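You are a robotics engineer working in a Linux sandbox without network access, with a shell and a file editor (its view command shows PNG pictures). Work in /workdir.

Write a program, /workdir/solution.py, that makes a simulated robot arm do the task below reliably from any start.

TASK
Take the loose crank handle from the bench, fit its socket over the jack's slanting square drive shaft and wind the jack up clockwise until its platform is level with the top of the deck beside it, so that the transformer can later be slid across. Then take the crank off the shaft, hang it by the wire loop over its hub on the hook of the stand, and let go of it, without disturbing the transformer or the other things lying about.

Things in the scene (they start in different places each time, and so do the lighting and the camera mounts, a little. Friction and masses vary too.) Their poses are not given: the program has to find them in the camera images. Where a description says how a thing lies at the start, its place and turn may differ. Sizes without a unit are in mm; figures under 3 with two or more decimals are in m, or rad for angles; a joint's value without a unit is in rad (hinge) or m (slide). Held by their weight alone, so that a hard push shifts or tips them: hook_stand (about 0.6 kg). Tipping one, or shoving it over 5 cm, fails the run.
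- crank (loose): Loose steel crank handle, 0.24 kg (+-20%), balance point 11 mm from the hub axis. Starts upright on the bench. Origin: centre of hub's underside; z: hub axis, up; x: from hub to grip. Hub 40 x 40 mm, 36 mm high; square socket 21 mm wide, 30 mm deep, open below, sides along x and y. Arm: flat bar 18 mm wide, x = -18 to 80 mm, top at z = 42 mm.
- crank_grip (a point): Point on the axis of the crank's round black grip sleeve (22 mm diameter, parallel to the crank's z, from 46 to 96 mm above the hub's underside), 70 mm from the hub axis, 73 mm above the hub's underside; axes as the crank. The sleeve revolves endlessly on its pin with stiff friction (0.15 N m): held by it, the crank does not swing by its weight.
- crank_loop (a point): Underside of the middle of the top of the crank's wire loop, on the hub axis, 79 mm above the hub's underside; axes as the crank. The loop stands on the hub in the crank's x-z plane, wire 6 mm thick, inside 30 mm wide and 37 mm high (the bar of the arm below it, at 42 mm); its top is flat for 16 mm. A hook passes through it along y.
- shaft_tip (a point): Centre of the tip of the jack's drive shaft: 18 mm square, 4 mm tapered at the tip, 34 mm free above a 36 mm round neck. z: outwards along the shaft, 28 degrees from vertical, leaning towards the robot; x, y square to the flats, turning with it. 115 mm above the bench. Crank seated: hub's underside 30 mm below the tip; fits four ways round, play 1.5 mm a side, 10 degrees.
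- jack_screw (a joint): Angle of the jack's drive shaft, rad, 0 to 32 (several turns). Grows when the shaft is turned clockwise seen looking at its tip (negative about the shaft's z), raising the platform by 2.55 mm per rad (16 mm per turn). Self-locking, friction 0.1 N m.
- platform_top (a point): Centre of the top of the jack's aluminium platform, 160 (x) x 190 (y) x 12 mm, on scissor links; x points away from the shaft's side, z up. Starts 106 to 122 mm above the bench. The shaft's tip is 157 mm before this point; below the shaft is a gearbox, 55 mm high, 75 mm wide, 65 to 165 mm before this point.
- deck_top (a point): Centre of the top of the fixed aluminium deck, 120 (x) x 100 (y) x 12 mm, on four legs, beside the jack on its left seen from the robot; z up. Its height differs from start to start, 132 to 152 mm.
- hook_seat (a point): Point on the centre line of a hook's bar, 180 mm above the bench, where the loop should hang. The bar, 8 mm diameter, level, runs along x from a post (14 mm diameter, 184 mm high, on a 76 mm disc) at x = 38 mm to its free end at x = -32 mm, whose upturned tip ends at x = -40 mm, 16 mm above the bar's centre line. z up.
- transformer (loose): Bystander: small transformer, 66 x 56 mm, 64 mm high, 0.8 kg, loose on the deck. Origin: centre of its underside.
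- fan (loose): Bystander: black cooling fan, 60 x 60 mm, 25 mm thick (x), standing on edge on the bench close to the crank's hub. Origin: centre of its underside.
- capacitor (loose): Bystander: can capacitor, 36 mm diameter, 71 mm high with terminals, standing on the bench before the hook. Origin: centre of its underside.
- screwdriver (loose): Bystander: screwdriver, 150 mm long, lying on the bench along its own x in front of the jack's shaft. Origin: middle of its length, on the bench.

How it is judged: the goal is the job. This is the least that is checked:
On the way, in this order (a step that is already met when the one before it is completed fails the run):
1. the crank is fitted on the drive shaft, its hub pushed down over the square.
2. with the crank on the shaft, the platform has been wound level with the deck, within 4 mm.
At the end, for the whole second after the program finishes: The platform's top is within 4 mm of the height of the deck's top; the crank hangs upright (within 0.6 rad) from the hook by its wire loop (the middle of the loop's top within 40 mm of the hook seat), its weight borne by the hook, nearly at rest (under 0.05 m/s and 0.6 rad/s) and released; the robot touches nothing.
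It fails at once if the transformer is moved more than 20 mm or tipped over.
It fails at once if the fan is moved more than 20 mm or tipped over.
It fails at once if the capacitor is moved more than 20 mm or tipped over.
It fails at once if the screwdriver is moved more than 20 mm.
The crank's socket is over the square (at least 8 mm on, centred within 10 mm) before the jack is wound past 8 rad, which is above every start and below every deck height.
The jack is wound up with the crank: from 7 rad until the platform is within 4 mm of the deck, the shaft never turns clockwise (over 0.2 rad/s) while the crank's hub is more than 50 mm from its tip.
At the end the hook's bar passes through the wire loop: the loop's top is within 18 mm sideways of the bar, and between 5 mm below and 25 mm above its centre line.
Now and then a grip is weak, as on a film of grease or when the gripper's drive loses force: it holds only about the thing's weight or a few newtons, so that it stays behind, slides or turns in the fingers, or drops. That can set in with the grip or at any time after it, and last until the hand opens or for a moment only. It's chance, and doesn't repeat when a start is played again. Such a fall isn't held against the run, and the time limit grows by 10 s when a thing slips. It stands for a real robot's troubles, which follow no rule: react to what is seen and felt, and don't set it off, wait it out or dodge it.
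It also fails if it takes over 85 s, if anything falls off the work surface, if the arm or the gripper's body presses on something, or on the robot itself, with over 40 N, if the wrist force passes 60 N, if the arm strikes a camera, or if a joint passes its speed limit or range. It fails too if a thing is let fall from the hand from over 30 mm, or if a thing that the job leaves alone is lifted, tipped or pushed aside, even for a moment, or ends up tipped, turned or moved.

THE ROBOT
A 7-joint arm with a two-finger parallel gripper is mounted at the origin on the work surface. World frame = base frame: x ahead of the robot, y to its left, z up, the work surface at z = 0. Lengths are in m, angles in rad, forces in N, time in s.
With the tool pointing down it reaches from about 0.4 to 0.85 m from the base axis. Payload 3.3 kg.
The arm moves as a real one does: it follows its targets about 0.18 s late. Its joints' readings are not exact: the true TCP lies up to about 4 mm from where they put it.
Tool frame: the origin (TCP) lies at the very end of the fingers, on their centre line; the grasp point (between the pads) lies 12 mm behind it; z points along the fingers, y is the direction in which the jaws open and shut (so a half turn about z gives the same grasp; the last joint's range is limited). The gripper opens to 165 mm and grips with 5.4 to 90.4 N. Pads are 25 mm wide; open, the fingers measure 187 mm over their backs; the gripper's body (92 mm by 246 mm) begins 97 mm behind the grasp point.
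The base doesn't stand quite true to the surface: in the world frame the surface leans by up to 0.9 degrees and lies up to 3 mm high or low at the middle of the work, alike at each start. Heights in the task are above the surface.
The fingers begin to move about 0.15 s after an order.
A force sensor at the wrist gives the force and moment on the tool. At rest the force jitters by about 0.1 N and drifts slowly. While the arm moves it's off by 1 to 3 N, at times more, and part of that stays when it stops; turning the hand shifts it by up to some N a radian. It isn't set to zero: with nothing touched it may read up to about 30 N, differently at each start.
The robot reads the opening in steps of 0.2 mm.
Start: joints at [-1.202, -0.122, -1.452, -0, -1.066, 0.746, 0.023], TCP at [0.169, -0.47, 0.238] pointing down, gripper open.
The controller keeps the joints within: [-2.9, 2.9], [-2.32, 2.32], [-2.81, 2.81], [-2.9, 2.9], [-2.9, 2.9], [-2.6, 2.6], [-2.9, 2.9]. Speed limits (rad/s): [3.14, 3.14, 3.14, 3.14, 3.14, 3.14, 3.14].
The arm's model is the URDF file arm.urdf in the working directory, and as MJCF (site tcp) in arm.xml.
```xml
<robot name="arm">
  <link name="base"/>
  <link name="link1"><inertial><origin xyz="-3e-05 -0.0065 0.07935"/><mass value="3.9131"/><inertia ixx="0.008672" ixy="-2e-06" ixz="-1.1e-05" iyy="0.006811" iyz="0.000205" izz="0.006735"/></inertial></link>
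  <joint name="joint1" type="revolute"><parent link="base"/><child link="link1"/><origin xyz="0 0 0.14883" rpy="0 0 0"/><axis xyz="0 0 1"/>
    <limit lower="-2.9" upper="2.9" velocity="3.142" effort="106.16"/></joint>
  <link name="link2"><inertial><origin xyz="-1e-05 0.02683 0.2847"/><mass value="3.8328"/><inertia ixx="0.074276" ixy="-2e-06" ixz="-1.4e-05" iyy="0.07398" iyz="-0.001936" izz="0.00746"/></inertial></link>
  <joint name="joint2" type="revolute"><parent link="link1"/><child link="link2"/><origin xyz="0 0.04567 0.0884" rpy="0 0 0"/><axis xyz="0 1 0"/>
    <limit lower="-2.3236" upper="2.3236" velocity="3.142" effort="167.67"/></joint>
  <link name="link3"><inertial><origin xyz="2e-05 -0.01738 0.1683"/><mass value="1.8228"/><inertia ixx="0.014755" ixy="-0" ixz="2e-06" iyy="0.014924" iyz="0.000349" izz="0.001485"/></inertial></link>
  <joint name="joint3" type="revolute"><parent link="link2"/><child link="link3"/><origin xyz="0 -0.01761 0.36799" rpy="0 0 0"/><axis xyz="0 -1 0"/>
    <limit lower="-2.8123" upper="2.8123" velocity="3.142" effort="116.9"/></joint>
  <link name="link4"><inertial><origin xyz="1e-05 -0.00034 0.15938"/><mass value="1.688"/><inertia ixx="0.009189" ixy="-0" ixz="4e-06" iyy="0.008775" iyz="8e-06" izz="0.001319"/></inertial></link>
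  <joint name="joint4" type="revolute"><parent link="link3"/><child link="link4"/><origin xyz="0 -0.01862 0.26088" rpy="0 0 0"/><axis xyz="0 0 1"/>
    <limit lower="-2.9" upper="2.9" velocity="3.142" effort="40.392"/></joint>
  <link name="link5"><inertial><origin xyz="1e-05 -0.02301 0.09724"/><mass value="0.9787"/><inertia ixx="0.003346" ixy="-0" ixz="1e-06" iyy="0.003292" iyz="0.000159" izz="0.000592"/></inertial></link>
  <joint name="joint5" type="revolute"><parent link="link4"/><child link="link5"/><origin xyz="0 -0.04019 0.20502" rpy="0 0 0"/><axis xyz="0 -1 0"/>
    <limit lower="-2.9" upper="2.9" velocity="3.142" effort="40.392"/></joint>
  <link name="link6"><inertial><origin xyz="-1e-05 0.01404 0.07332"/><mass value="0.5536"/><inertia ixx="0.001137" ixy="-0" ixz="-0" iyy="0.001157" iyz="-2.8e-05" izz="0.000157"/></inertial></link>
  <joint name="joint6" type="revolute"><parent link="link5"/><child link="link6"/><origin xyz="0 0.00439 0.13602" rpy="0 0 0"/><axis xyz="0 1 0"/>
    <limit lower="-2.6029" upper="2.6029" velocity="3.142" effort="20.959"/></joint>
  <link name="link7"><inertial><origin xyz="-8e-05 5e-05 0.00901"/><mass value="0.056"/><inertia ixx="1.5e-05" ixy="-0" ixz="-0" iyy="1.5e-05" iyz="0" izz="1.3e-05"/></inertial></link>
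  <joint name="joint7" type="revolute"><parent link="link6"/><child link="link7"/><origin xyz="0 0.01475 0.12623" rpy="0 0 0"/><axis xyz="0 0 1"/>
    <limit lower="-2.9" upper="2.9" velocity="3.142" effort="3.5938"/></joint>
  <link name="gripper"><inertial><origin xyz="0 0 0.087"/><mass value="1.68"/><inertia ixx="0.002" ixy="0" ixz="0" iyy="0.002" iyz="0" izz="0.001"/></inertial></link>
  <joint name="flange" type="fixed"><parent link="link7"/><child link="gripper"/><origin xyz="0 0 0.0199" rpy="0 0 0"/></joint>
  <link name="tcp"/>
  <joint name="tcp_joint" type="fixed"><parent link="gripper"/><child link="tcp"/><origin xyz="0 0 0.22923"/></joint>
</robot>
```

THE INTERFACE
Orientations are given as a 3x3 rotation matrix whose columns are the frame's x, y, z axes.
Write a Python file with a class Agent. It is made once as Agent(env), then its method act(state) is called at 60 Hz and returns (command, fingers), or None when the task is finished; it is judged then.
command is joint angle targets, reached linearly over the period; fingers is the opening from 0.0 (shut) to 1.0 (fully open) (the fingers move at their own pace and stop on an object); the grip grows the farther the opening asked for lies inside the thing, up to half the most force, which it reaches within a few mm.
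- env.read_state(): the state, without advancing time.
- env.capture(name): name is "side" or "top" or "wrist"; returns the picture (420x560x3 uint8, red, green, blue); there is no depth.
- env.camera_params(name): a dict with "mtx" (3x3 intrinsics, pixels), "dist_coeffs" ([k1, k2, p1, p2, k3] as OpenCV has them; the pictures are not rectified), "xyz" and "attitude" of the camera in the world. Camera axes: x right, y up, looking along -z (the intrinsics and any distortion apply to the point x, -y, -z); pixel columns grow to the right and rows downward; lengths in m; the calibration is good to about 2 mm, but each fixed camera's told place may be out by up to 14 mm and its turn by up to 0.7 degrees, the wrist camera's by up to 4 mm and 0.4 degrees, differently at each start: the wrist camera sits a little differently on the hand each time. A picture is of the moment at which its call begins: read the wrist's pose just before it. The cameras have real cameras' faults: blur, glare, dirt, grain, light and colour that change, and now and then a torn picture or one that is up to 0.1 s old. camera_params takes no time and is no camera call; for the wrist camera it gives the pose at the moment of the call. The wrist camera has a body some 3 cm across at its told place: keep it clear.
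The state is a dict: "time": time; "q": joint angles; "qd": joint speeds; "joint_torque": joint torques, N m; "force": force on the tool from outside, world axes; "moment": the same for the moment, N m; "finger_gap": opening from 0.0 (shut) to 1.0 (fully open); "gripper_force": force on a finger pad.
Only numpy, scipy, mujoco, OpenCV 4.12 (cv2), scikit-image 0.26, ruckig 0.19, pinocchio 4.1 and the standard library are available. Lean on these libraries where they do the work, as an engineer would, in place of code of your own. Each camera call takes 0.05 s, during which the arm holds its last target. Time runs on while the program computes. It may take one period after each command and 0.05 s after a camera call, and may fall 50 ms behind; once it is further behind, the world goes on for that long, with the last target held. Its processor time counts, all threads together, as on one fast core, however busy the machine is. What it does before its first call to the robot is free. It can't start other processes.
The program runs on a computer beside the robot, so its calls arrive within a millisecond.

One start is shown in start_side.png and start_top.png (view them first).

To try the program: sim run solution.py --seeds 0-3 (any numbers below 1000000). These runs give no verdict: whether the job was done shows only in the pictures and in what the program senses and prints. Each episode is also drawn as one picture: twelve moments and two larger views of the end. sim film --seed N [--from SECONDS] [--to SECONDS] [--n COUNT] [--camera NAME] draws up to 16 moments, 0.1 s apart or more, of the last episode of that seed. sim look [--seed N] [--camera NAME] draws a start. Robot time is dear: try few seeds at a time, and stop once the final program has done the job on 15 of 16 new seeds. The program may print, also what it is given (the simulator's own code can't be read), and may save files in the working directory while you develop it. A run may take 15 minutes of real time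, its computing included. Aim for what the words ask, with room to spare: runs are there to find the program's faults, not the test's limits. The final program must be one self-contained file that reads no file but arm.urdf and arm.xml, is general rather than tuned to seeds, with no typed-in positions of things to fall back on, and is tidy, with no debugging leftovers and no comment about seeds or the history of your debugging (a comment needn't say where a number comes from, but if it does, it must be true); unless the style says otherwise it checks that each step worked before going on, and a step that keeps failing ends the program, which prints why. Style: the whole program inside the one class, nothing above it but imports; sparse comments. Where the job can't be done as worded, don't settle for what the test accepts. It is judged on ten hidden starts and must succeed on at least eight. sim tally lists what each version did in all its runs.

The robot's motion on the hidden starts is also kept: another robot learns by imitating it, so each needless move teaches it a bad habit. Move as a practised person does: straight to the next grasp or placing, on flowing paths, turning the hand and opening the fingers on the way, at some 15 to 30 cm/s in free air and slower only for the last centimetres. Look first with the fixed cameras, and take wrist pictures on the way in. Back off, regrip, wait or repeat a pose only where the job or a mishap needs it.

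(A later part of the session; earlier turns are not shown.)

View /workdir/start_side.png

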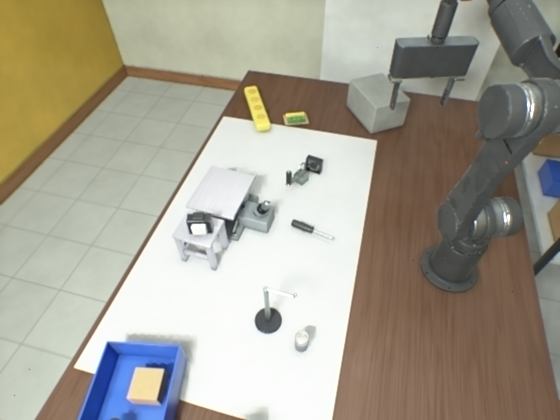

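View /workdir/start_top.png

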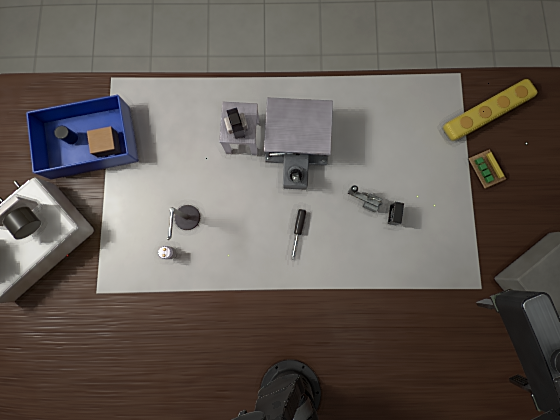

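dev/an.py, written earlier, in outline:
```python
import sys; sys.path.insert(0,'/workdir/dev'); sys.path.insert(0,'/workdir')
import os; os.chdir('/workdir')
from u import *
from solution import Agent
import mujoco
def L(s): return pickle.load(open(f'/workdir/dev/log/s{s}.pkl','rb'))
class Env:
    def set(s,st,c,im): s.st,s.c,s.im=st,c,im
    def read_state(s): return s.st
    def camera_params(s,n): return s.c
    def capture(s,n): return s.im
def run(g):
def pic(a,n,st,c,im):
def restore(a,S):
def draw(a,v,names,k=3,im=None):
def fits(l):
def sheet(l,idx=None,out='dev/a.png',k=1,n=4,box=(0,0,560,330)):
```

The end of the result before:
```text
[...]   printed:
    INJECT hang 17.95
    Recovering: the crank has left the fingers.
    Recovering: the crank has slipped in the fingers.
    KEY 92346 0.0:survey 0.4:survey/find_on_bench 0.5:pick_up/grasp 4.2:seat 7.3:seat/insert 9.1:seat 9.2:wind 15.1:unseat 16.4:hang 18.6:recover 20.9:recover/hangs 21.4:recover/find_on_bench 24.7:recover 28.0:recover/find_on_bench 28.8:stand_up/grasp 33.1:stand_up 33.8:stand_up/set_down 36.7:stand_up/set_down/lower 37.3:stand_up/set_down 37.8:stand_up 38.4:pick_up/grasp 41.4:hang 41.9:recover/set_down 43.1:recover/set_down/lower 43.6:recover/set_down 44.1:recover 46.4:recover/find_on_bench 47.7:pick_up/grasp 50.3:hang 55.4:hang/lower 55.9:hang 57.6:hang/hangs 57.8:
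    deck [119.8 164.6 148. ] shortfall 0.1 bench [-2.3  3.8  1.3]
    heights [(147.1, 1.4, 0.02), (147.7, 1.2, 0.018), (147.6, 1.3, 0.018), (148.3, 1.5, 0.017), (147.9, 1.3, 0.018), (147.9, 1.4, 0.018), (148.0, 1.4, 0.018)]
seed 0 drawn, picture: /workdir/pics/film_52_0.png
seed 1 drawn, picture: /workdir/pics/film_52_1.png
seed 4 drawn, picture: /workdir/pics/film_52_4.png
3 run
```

```bash
cd /workdir/dev && OPENBLAS_NUM_THREADS=1 python - <<'E'
from an import *
l=L(0); fits(l); sheet(l,idx=range(5,40),box=(0,0,560,340),n=4)
l=L(4); n=[i for i,P in enumerate(l['pics']) if P[1]['time']>17]; sheet(l,idx=n[:28],box=(0,0,560,340),n=4,out='dev/b.png'); fits(l)
E
```

View /workdir/dev/a.png

View /workdir/dev/b.png

```text
0.08 survey #0 hand 0.67 [ 187.5 -547.9  444.7] yaw -160.1 
1.41 pick_up/grasp #3 crank 0.51 [ 489.8 -129.1   70.4] yaw 49.0 
1.82 pick_up/grasp #4 crank 0.56 [ 490.6 -129.4   68.9] yaw 47.7 
2.24 pick_up/grasp #5 crank 0.51 [ 491.3 -129.7   67.3] yaw 47.3 
3.01 pick_up/grasp #6 crank 0.64 [ 491.4 -132.1   67.5] yaw 47.2 
4.67 seat #7 held 0.62 [ -0.3  -1.4 -19.6] tilt [ 0.7 -0.6] b 74.9
5.38 seat #8 held 0.02 [ -0.3  -1.4 -19.6] tilt [ 0.7 -0.6] b 74.9
5.41 seat #8 held 0.38 [-2.8  1.5 18.5] tilt [ 2.8 -0.5] b 75.1
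5.51 seat #9 held 0.02 [ -0.3  -1.4 -19.6] tilt [ 0.7 -0.6] b 74.9
5.54 seat #9 held 0.22 [-0.7 -1.  13.4] tilt [-11.2  -0.6] b 75.3
5.64 seat #10 held 0.03 [ -0.3  -1.4 -19.6] tilt [ 0.7 -0.6] b 74.9
5.67 seat #10 held 0.20 [-0.7 -1.  13.4] tilt [34.2 -0.6] b 77.5
8.67 recover/find_on_bench #11 crank 0.72 [549.7 -72.5  16.1] yaw 107.5 
8.70 recover/find_on_bench #11 crank 0.75 [549.9 -71.7  14.4] yaw 108.0 
8.73 recover/find_on_bench #11 crank 0.74 [549.8 -71.5  15.3] yaw 107.7 
8.77 recover/find_on_bench #11 crank 0.49 [537.2 -87.6  81.6] yaw 11.8 
8.80 recover/find_on_bench #11 crank 0.54 [539.2 -87.4  81.2] yaw 11.7 
8.83 recover/find_on_bench #11 crank 0.53 [539.4 -87.4  80.6] yaw 11.7 
8.87 recover/find_on_bench #11 crank 0.54 [547.3 -74.1  52.7] yaw 102.8 
8.90 recover/find_on_bench #11 crank 0.67 [548.2 -70.1  44.4] yaw 106.3 
8.93 recover/find_on_bench #11 crank 0.64 [548.  -70.3  41.1] yaw 107.8 
9.02 stand_up/grasp #12 crank 0.75 [550.  -71.6  14.4] yaw 107.9 
9.42 stand_up/grasp #13 crank 0.75 [550.  -71.6  14.5] yaw 108.0 
9.82 stand_up/grasp #14 crank 0.63 [549.9 -71.9  14.2] yaw 107.9 
10.22 stand_up/grasp #15 crank 0.67 [549.6 -72.8  14.5] yaw 107.9 
10.72 stand_up/grasp #16 crank 0.78 [548.6 -74.1  13.7] yaw 107.8 
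19.80 recover/find_on_bench #17 crank 0.46 [521.3 -98.4  66.9] yaw 42.4 
19.83 recover/find_on_bench #17 crank 0.52 [520.5 -97.6  65.6] yaw 42.4 
19.87 recover/find_on_bench #17 crank 0.58 [519.9 -96.8  64.2] yaw 44.4 
19.90 recover/find_on_bench #17 crank 0.66 [529.5 -91.3  29.3] yaw 43.5 
19.93 recover/find_on_bench #17 crank 0.75 [526.8 -93.4  30.6] yaw 43.9 
19.97 recover/find_on_bench #17 crank 0.65 [525.4 -94.4  30.7] yaw 43.9 
20.13 pick_up/grasp #18 crank 0.74 [525.9 -93.3  31.2] yaw 43.6 
20.55 pick_up/grasp #19 crank 0.68 [525.8 -93.3  31.7] yaw 43.6 
20.97 pick_up/grasp #20 crank 0.70 [526.6 -92.5  33. ] yaw 43.6 
21.38 pick_up/grasp #21 crank 0.57 [526.3 -91.2  34. ] yaw 43.6 
21.95 pick_up/grasp #22 crank 0.56 [527.9 -92.4  36. ] yaw 43.5 
23.62 seat #23 held 0.48 [ -0.6  -0.4 -18.6] tilt [1.2 1.2] b 19.8
23.65 seat #23 held 0.54 [  0.3   0.8 -25.2] tilt [12.   3.3] b 18.8
24.88 seat #24 held 0.38 [ -0.4  -0.4 -19.3] tilt [1.7 1.8] b 19.1
24.92 seat #24 held 0.44 [-0.4 -2.8 15.8] tilt [-6.6 -1.3] b 19.3
24.95 seat #24 jack 0.59 [572.4  55.7 111.4] yaw -11.5 spin 0.0 votes 0.00
25.30 seat #25 held 0.38 [ -0.2  -0.4 -19.5] tilt [1.7 2.2] b 19.3
25.33 seat #25 held 0.51 [-1.5 -2.3 13.8] tilt [-6.8  2.2] b 23.6
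33.58 recover/find_on_bench #26 crank 0.72 [534.  -84.7  69.8] yaw 47.6 
33.62 recover/find_on_bench #26 crank 0.73 [533.7 -84.4  70.1] yaw 47.8 
33.65 recover/find_on_bench #26 crank 0.72 [533.4 -84.6  70.7] yaw 47.8 
33.68 recover/find_on_bench #26 crank 0.77 [537.1 -80.1  31.9] yaw 47.9 
33.72 recover/find_on_bench #26 crank 0.77 [537.  -79.8  30.9] yaw 48.0 
33.75 recover/find_on_bench #26 crank 0.77 [537.  -79.8  30.4] yaw 48.0 
0.08 survey #0 hand 0.94 [ 185.8 -545.7  447.8] yaw -160.2 
1.58 pick_up/grasp #3 crank 0.61 [ 552.5 -192.1   71.1] yaw 74.1 
2.00 pick_up/grasp #4 crank 0.64 [ 553.8 -194.3   70.8] yaw 73.6 
2.42 pick_up/grasp #5 crank 0.58 [ 553.8 -196.    70.1] yaw 73.5 
3.02 pick_up/grasp #6 crank 0.72 [ 553.3 -198.6   70.3] yaw 73.2 
4.68 seat #7 held 0.78 [ -0.   -0.7 -17.1] tilt [ 0.1 -0.6] b 74.2
5.20 seat #8 held 0.73 [ -0.1  -0.9 -17.3] tilt [ 0.3 -1. ] b 74.1
5.23 seat #8 jack 0.77 [628.1  -5.9 112. ] yaw -9.2 spin 0.0 votes 0.00
5.62 seat #9 held 0.79 [ -0.1  -0.9 -17.4] tilt [ 0.4 -1. ] b 74.3
5.65 seat #9 jack 0.66 [628.6  -6.  111.1] yaw 32.2 spin 38.0 votes 0.25
6.18 seat #10 held 0.87 [ -0.1  -0.7 -17.7] tilt [ 0.5 -1.1] b 74.5
6.22 seat #10 jack 0.67 [630.3  -7.1 111.5] yaw 32.1 spin 38.0 votes 0.75
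7.07 seat #11 held 0.83 [ -0.1  -0.6 -17.9] tilt [ 0.6 -1. ] b 74.5
7.10 seat #11 jack 0.70 [630.4  -7.9 112.1] yaw 32.0 spin 38.0 votes 1.24
9.18 seat #12 held 0.75 [ -0.2  -0.5 -18. ] tilt [ 0.5 -0.8] b 74.5
9.87 wind #13 jack 0.59 [629.9  -8.  112.5] yaw 13.8 spin 20.8 votes 0.00
10.22 wind #14 jack 0.72 [629.1  -8.1 112.9] yaw -24.7 spin -13.6 votes 0.00
10.57 wind #15 jack 0.65 [629.3  -8.1 112.9] yaw -61.5 spin -48.7 votes 0.00
10.92 wind #16 jack 0.64 [629.7  -8.7 113. ] yaw -93.1 spin -83.0 votes 0.00
12.53 wind #17 jack 0.66 [629.2  -8.  113.6] yaw 47.3 spin 53.3 votes 0.00
12.92 wind #18 jack 0.69 [628.8  -8.  113.4] yaw 4.8 spin 12.7 votes 0.00
13.32 wind #19 jack 0.71 [629.2  -8.2 113.7] yaw -42.3 spin -29.9 votes 0.00
16.35 unseat #21 held 0.78 [ -0.1  -0.2 -18.3] tilt [ 0.7 -1.1] b 88.0
17.18 hang #22 held 0.80 [ -0.   -0.3 -18.5] tilt [ 0.8 -1.2] b 87.9
17.22 hang #22 stand 0.83 [472.3 266.1 180.4] yaw -18.2 
17.60 hang #23 held 0.80 [ -0.1  -0.3 -18.6] tilt [ 0.7 -1.3] b 87.9
17.63 hang #23 stand 0.78 [473.3 267.2 178.7] yaw -18.2 
18.02 hang #24 held 0.77 [ -0.1  -0.4 -18.6] tilt [ 0.7 -1.2] b 87.8
18.05 hang #24 stand 0.71 [473.1 267.8 178.6] yaw -18.2 
18.47 hang #25 held 0.12 [ -0.1  -0.4 -18.6] tilt [ 0.7 -1.1] b 87.8
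18.50 hang #25 held 0.28 [ -0.   -0.6 -27.6] tilt [-7.3 -1.1] b 88.0
18.60 hang #26 held 0.10 [ -0.1  -0.4 -18.6] tilt [ 0.7 -1.1] b 87.8
18.63 hang #26 held 0.27 [ -0.1  -0.4 -21.6] tilt [-18.9  -1.1] b 88.3
20.98 recover/hangs #27 crank 0.09 [493.  330.  170.5] yaw 71.9 
21.13 recover/hangs #28 crank 0.06 [452.2 205.6 170.1] yaw -108.2 
21.28 recover/hangs #29 crank 0.20 [493.  330.  170.5] yaw 71.9 
21.43 recover/hangs #30 crank 0.15 [452.2 205.6 170.1] yaw -108.2 
22.35 recover/find_on_bench #31 crank 0.20 [453.3 311.7  72.1] yaw 157.5 
22.38 recover/find_on_bench #31 crank 0.25 [453.3 311.7  72.1] yaw 157.5 
22.42 recover/find_on_bench #31 crank 0.23 [453.3 311.7  72.1] yaw 157.5 
22.45 recover/find_on_bench #31 crank 0.21 [393.3 247.6  89. ] yaw -51.8 
22.48 recover/find_on_bench #31 crank 0.27 [393.3 247.6  89. ] yaw -51.8 
22.52 recover/find_on_bench #31 crank 0.25 [393.3 247.6  89. ] yaw -51.8 
22.55 recover/find_on_bench #31 crank 0.22 [457.3 323.6  89.1] yaw -51.8 
22.58 recover/find_on_bench #31 crank 0.31 [454.3 325.8  89.3] yaw 58.1 
22.62 recover/find_on_bench #31 crank 0.26 [454.6 325.5  89.3] yaw 58.0 
22.65 recover/find_on_bench #31 crank 0.22 [461.3 331.7  72.1] yaw 142.5 
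22.68 recover/find_on_bench #31 crank 0.17 [461.3 331.7  72.1] yaw 142.5 
22.72 recover/find_on_bench #31 crank 0.26 [461.3 331.7  72.1] yaw 142.5 
22.75 recover/find_on_bench #31 crank 0.23 [461.2 327.7  57.4] yaw 135.0 
22.78 recover/find_on_bench #31 crank 0.29 [461.2 327.7  57.4] yaw 135.0 
22.82 recover/find_on_bench #31 crank 0.27 [461.2 327.7  57.4] yaw 135.0 
22.85 recover/find_on_bench #31 crank 0.43 [377.8 254.2  73. ] yaw 57.5 
22.88 recover/find_on_bench #31 crank 0.46 [378.9 253.9  73.6] yaw 57.1 
22.92 recover/find_on_bench #31 crank 0.45 [378.9 253.8  74.2] yaw 56.9 
23.93 recover/find_on_bench #32 crank 0.19 [425.5 319.6  72.4] yaw 157.5 
23.96 recover/find_on_bench #32 crank 0.16 [425.5 319.6  72.4] yaw 157.5 
23.99 recover/find_on_bench #32 crank 0.24 [425.5 319.6  72.4] yaw 157.5 
24.02 recover/find_on_bench #32 crank 0.36 [438.2 333.4  88.4] yaw -93.3 
24.06 recover/find_on_bench #32 crank 0.40 [438.7 333.1  88.4] yaw -108.1 
24.09 recover/find_on_bench #32 crank 0.40 [438.8 333.   88.2] yaw -95.9 
24.12 recover/find_on_bench #32 crank 0.22 [453.5 311.6  72.3] yaw 157.5 
24.16 recover/find_on_bench #32 crank 0.22 [453.5 311.6  72.3] yaw 157.5 
24.19 recover/find_on_bench #32 crank 0.26 [453.5 311.6  72.3] yaw 157.5 
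24.23 recover/find_on_bench #32 crank 0.39 [369.6 229.   89.3] yaw 141.8 
24.26 recover/find_on_bench #32 crank 0.36 [372.7 231.5  86.7] yaw 134.8 
24.29 recover/find_on_bench #32 crank 0.40 [376.9 228.5  83.5] yaw 135.6 
24.32 recover/find_on_bench #32 crank 0.30 [457.6 323.6  89.3] yaw -50.8 
24.36 recover/find_on_bench #32 crank 0.27 [457.6 323.6  89.3] yaw -50.8 
24.39 recover/find_on_bench #32 crank 0.27 [457.6 323.6  89.3] yaw -50.8 
24.43 recover/find_on_bench #32 crank 0.25 [569.4   7.8  34.7] yaw -29.9 
24.46 recover/find_on_bench #32 crank 0.27 [569.4   7.8  34.7] yaw -29.9 
24.49 recover/find_on_bench #32 crank 0.25 [569.4   7.8  34.7] yaw -29.9 
24.52 recover/find_on_bench #32 crank 0.39 [375.7 253.5  72.6] yaw 59.0 
24.56 recover/find_on_bench #32 crank 0.37 [378.8 253.1  72.6] yaw 56.5 
24.59 recover/find_on_bench #32 crank 0.36 [379.9 252.9  73. ] yaw 55.8 
24.62 recover/find_on_bench #32 crank 0.23 [469.4 335.8  19.3] yaw 135.0 
24.66 recover/find_on_bench #32 crank 0.26 [469.4 335.8  19.3] yaw 135.0 
24.69 recover/find_on_bench #32 crank 0.26 [469.4 335.8  19.3] yaw 135.0 
28.61 recover/find_on_bench #33 crank 0.69 [326.3 191.   91.1] yaw 14.3 
28.64 recover/find_on_bench #34 crank 0.50 [326.2 190.5  90.2] yaw 9.3 
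28.68 recover/find_on_bench #33 crank 0.68 [325.7 190.3  90.7] yaw -8.7 
28.71 recover/find_on_bench #34 crank 0.53 [325.8 190.1  90.4] yaw -10.5 
28.74 recover/find_on_bench #33 crank 0.73 [325.8 190.1  90.3] yaw 9.8 
28.77 recover/find_on_bench #34 crank 0.52 [325.8 190.   90.1] yaw 8.3 
30.12 stand_up/grasp #35 crank 0.50 [323.5 190.4  89.3] yaw 55.2 
30.54 stand_up/grasp #36 crank 0.55 [322.9 191.1  87.8] yaw 52.6 
30.96 stand_up/grasp #37 crank 0.57 [323.  190.9  86.1] yaw 53.0 
31.38 stand_up/grasp #38 crank 0.62 [324.  190.5  84.9] yaw 52.5 
31.94 stand_up/grasp #39 crank 0.74 [324.4 189.8  85.4] yaw 51.2 
39.58 pick_up/grasp #40 crank 0.62 [ 528.9 -170.2   69. ] yaw 94.5 
40.24 pick_up/grasp #41 crank 0.42 [ 528.  -166.8   71.3] yaw 93.3 
41.91 hang #42 held 0.42 [  0.7   2.  -16.8] tilt [ 0.1 -1.3] b 92.3
41.94 hang #42 held 0.75 [  8.5   1.8 -21.2] tilt [-0.9  0.1] b 84.1
47.33 recover/find_on_bench #43 crank 0.68 [ 551.7 -175.5   69.6] yaw 74.2 
47.36 recover/find_on_bench #43 crank 0.68 [ 551.6 -175.5   69. ] yaw 74.1 
47.39 recover/find_on_bench #43 crank 0.69 [ 551.7 -175.3   68.1] yaw 74.2 
47.42 recover/find_on_bench #43 crank 0.36 [ 601.2 -185.4   61.5] yaw 77.3 
47.46 recover/find_on_bench #43 crank 0.39 [ 601.1 -186.    64.9] yaw 76.5 
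47.49 recover/find_on_bench #43 crank 0.38 [ 600.8 -185.9   67.2] yaw 76.6 
47.52 recover/find_on_bench #43 crank 0.43 [ 553.  -170.4   32.7] yaw 73.4 
47.56 recover/find_on_bench #43 crank 0.51 [ 553.2 -169.5   29.6] yaw 74.2 
47.59 recover/find_on_bench #43 crank 0.46 [ 553.8 -168.5   28.8] yaw 76.9 
47.62 recover/find_on_bench #43 crank 0.31 [ 598.2 -179.    22.1] yaw 85.0 
47.66 recover/find_on_bench #43 crank 0.25 [ 598.6 -178.6   21.5] yaw 85.0 
47.69 recover/find_on_bench #43 crank 0.24 [ 598.6 -178.6   21.5] yaw 85.0 
47.77 pick_up/grasp #44 crank 0.74 [ 551.8 -175.6   67.8] yaw 73.2 
48.19 pick_up/grasp #45 crank 0.71 [ 551.8 -175.5   67.1] yaw 73.3 
48.61 pick_up/grasp #46 crank 0.66 [ 551.7 -175.3   66.4] yaw 73.3 
49.17 pick_up/grasp #47 crank 0.72 [ 551.8 -176.8   66.4] yaw 73.3 
50.84 hang #48 held 0.69 [  0.3  -0.3 -19.6] tilt [-1.3 -0. ] b 88.8
52.83 hang #49 held 0.69 [  0.4  -0.4 -20.3] tilt [-1.1 -0.5] b 88.8
52.86 hang #49 stand 0.64 [473.1 267.9 178.1] yaw -18.0 
53.24 hang #50 held 0.67 [  0.4  -0.4 -20.7] tilt [-1.  -0.7] b 88.7
53.27 hang #50 stand 0.73 [473.1 267.9 177.2] yaw -18.1 
53.73 hang #51 held 0.71 [  0.4  -0.4 -21.1] tilt [-0.9 -0.8] b 88.5
53.76 hang #51 stand 0.73 [473.5 267.6 177.7] yaw -18.0 
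54.76 hang #52 held 0.66 [  0.2  -0.2 -21.6] tilt [-1.  -0.7] b 88.5
54.79 hang #52 stand 0.70 [472.9 266.3 178.3] yaw -18.0 
57.69 hang/hangs #53 crank 0.80 [494.9 329.  175.6] yaw 71.6 
57.83 hang/hangs #54 crank 0.80 [495.3 329.3 177.6] yaw 71.6
```

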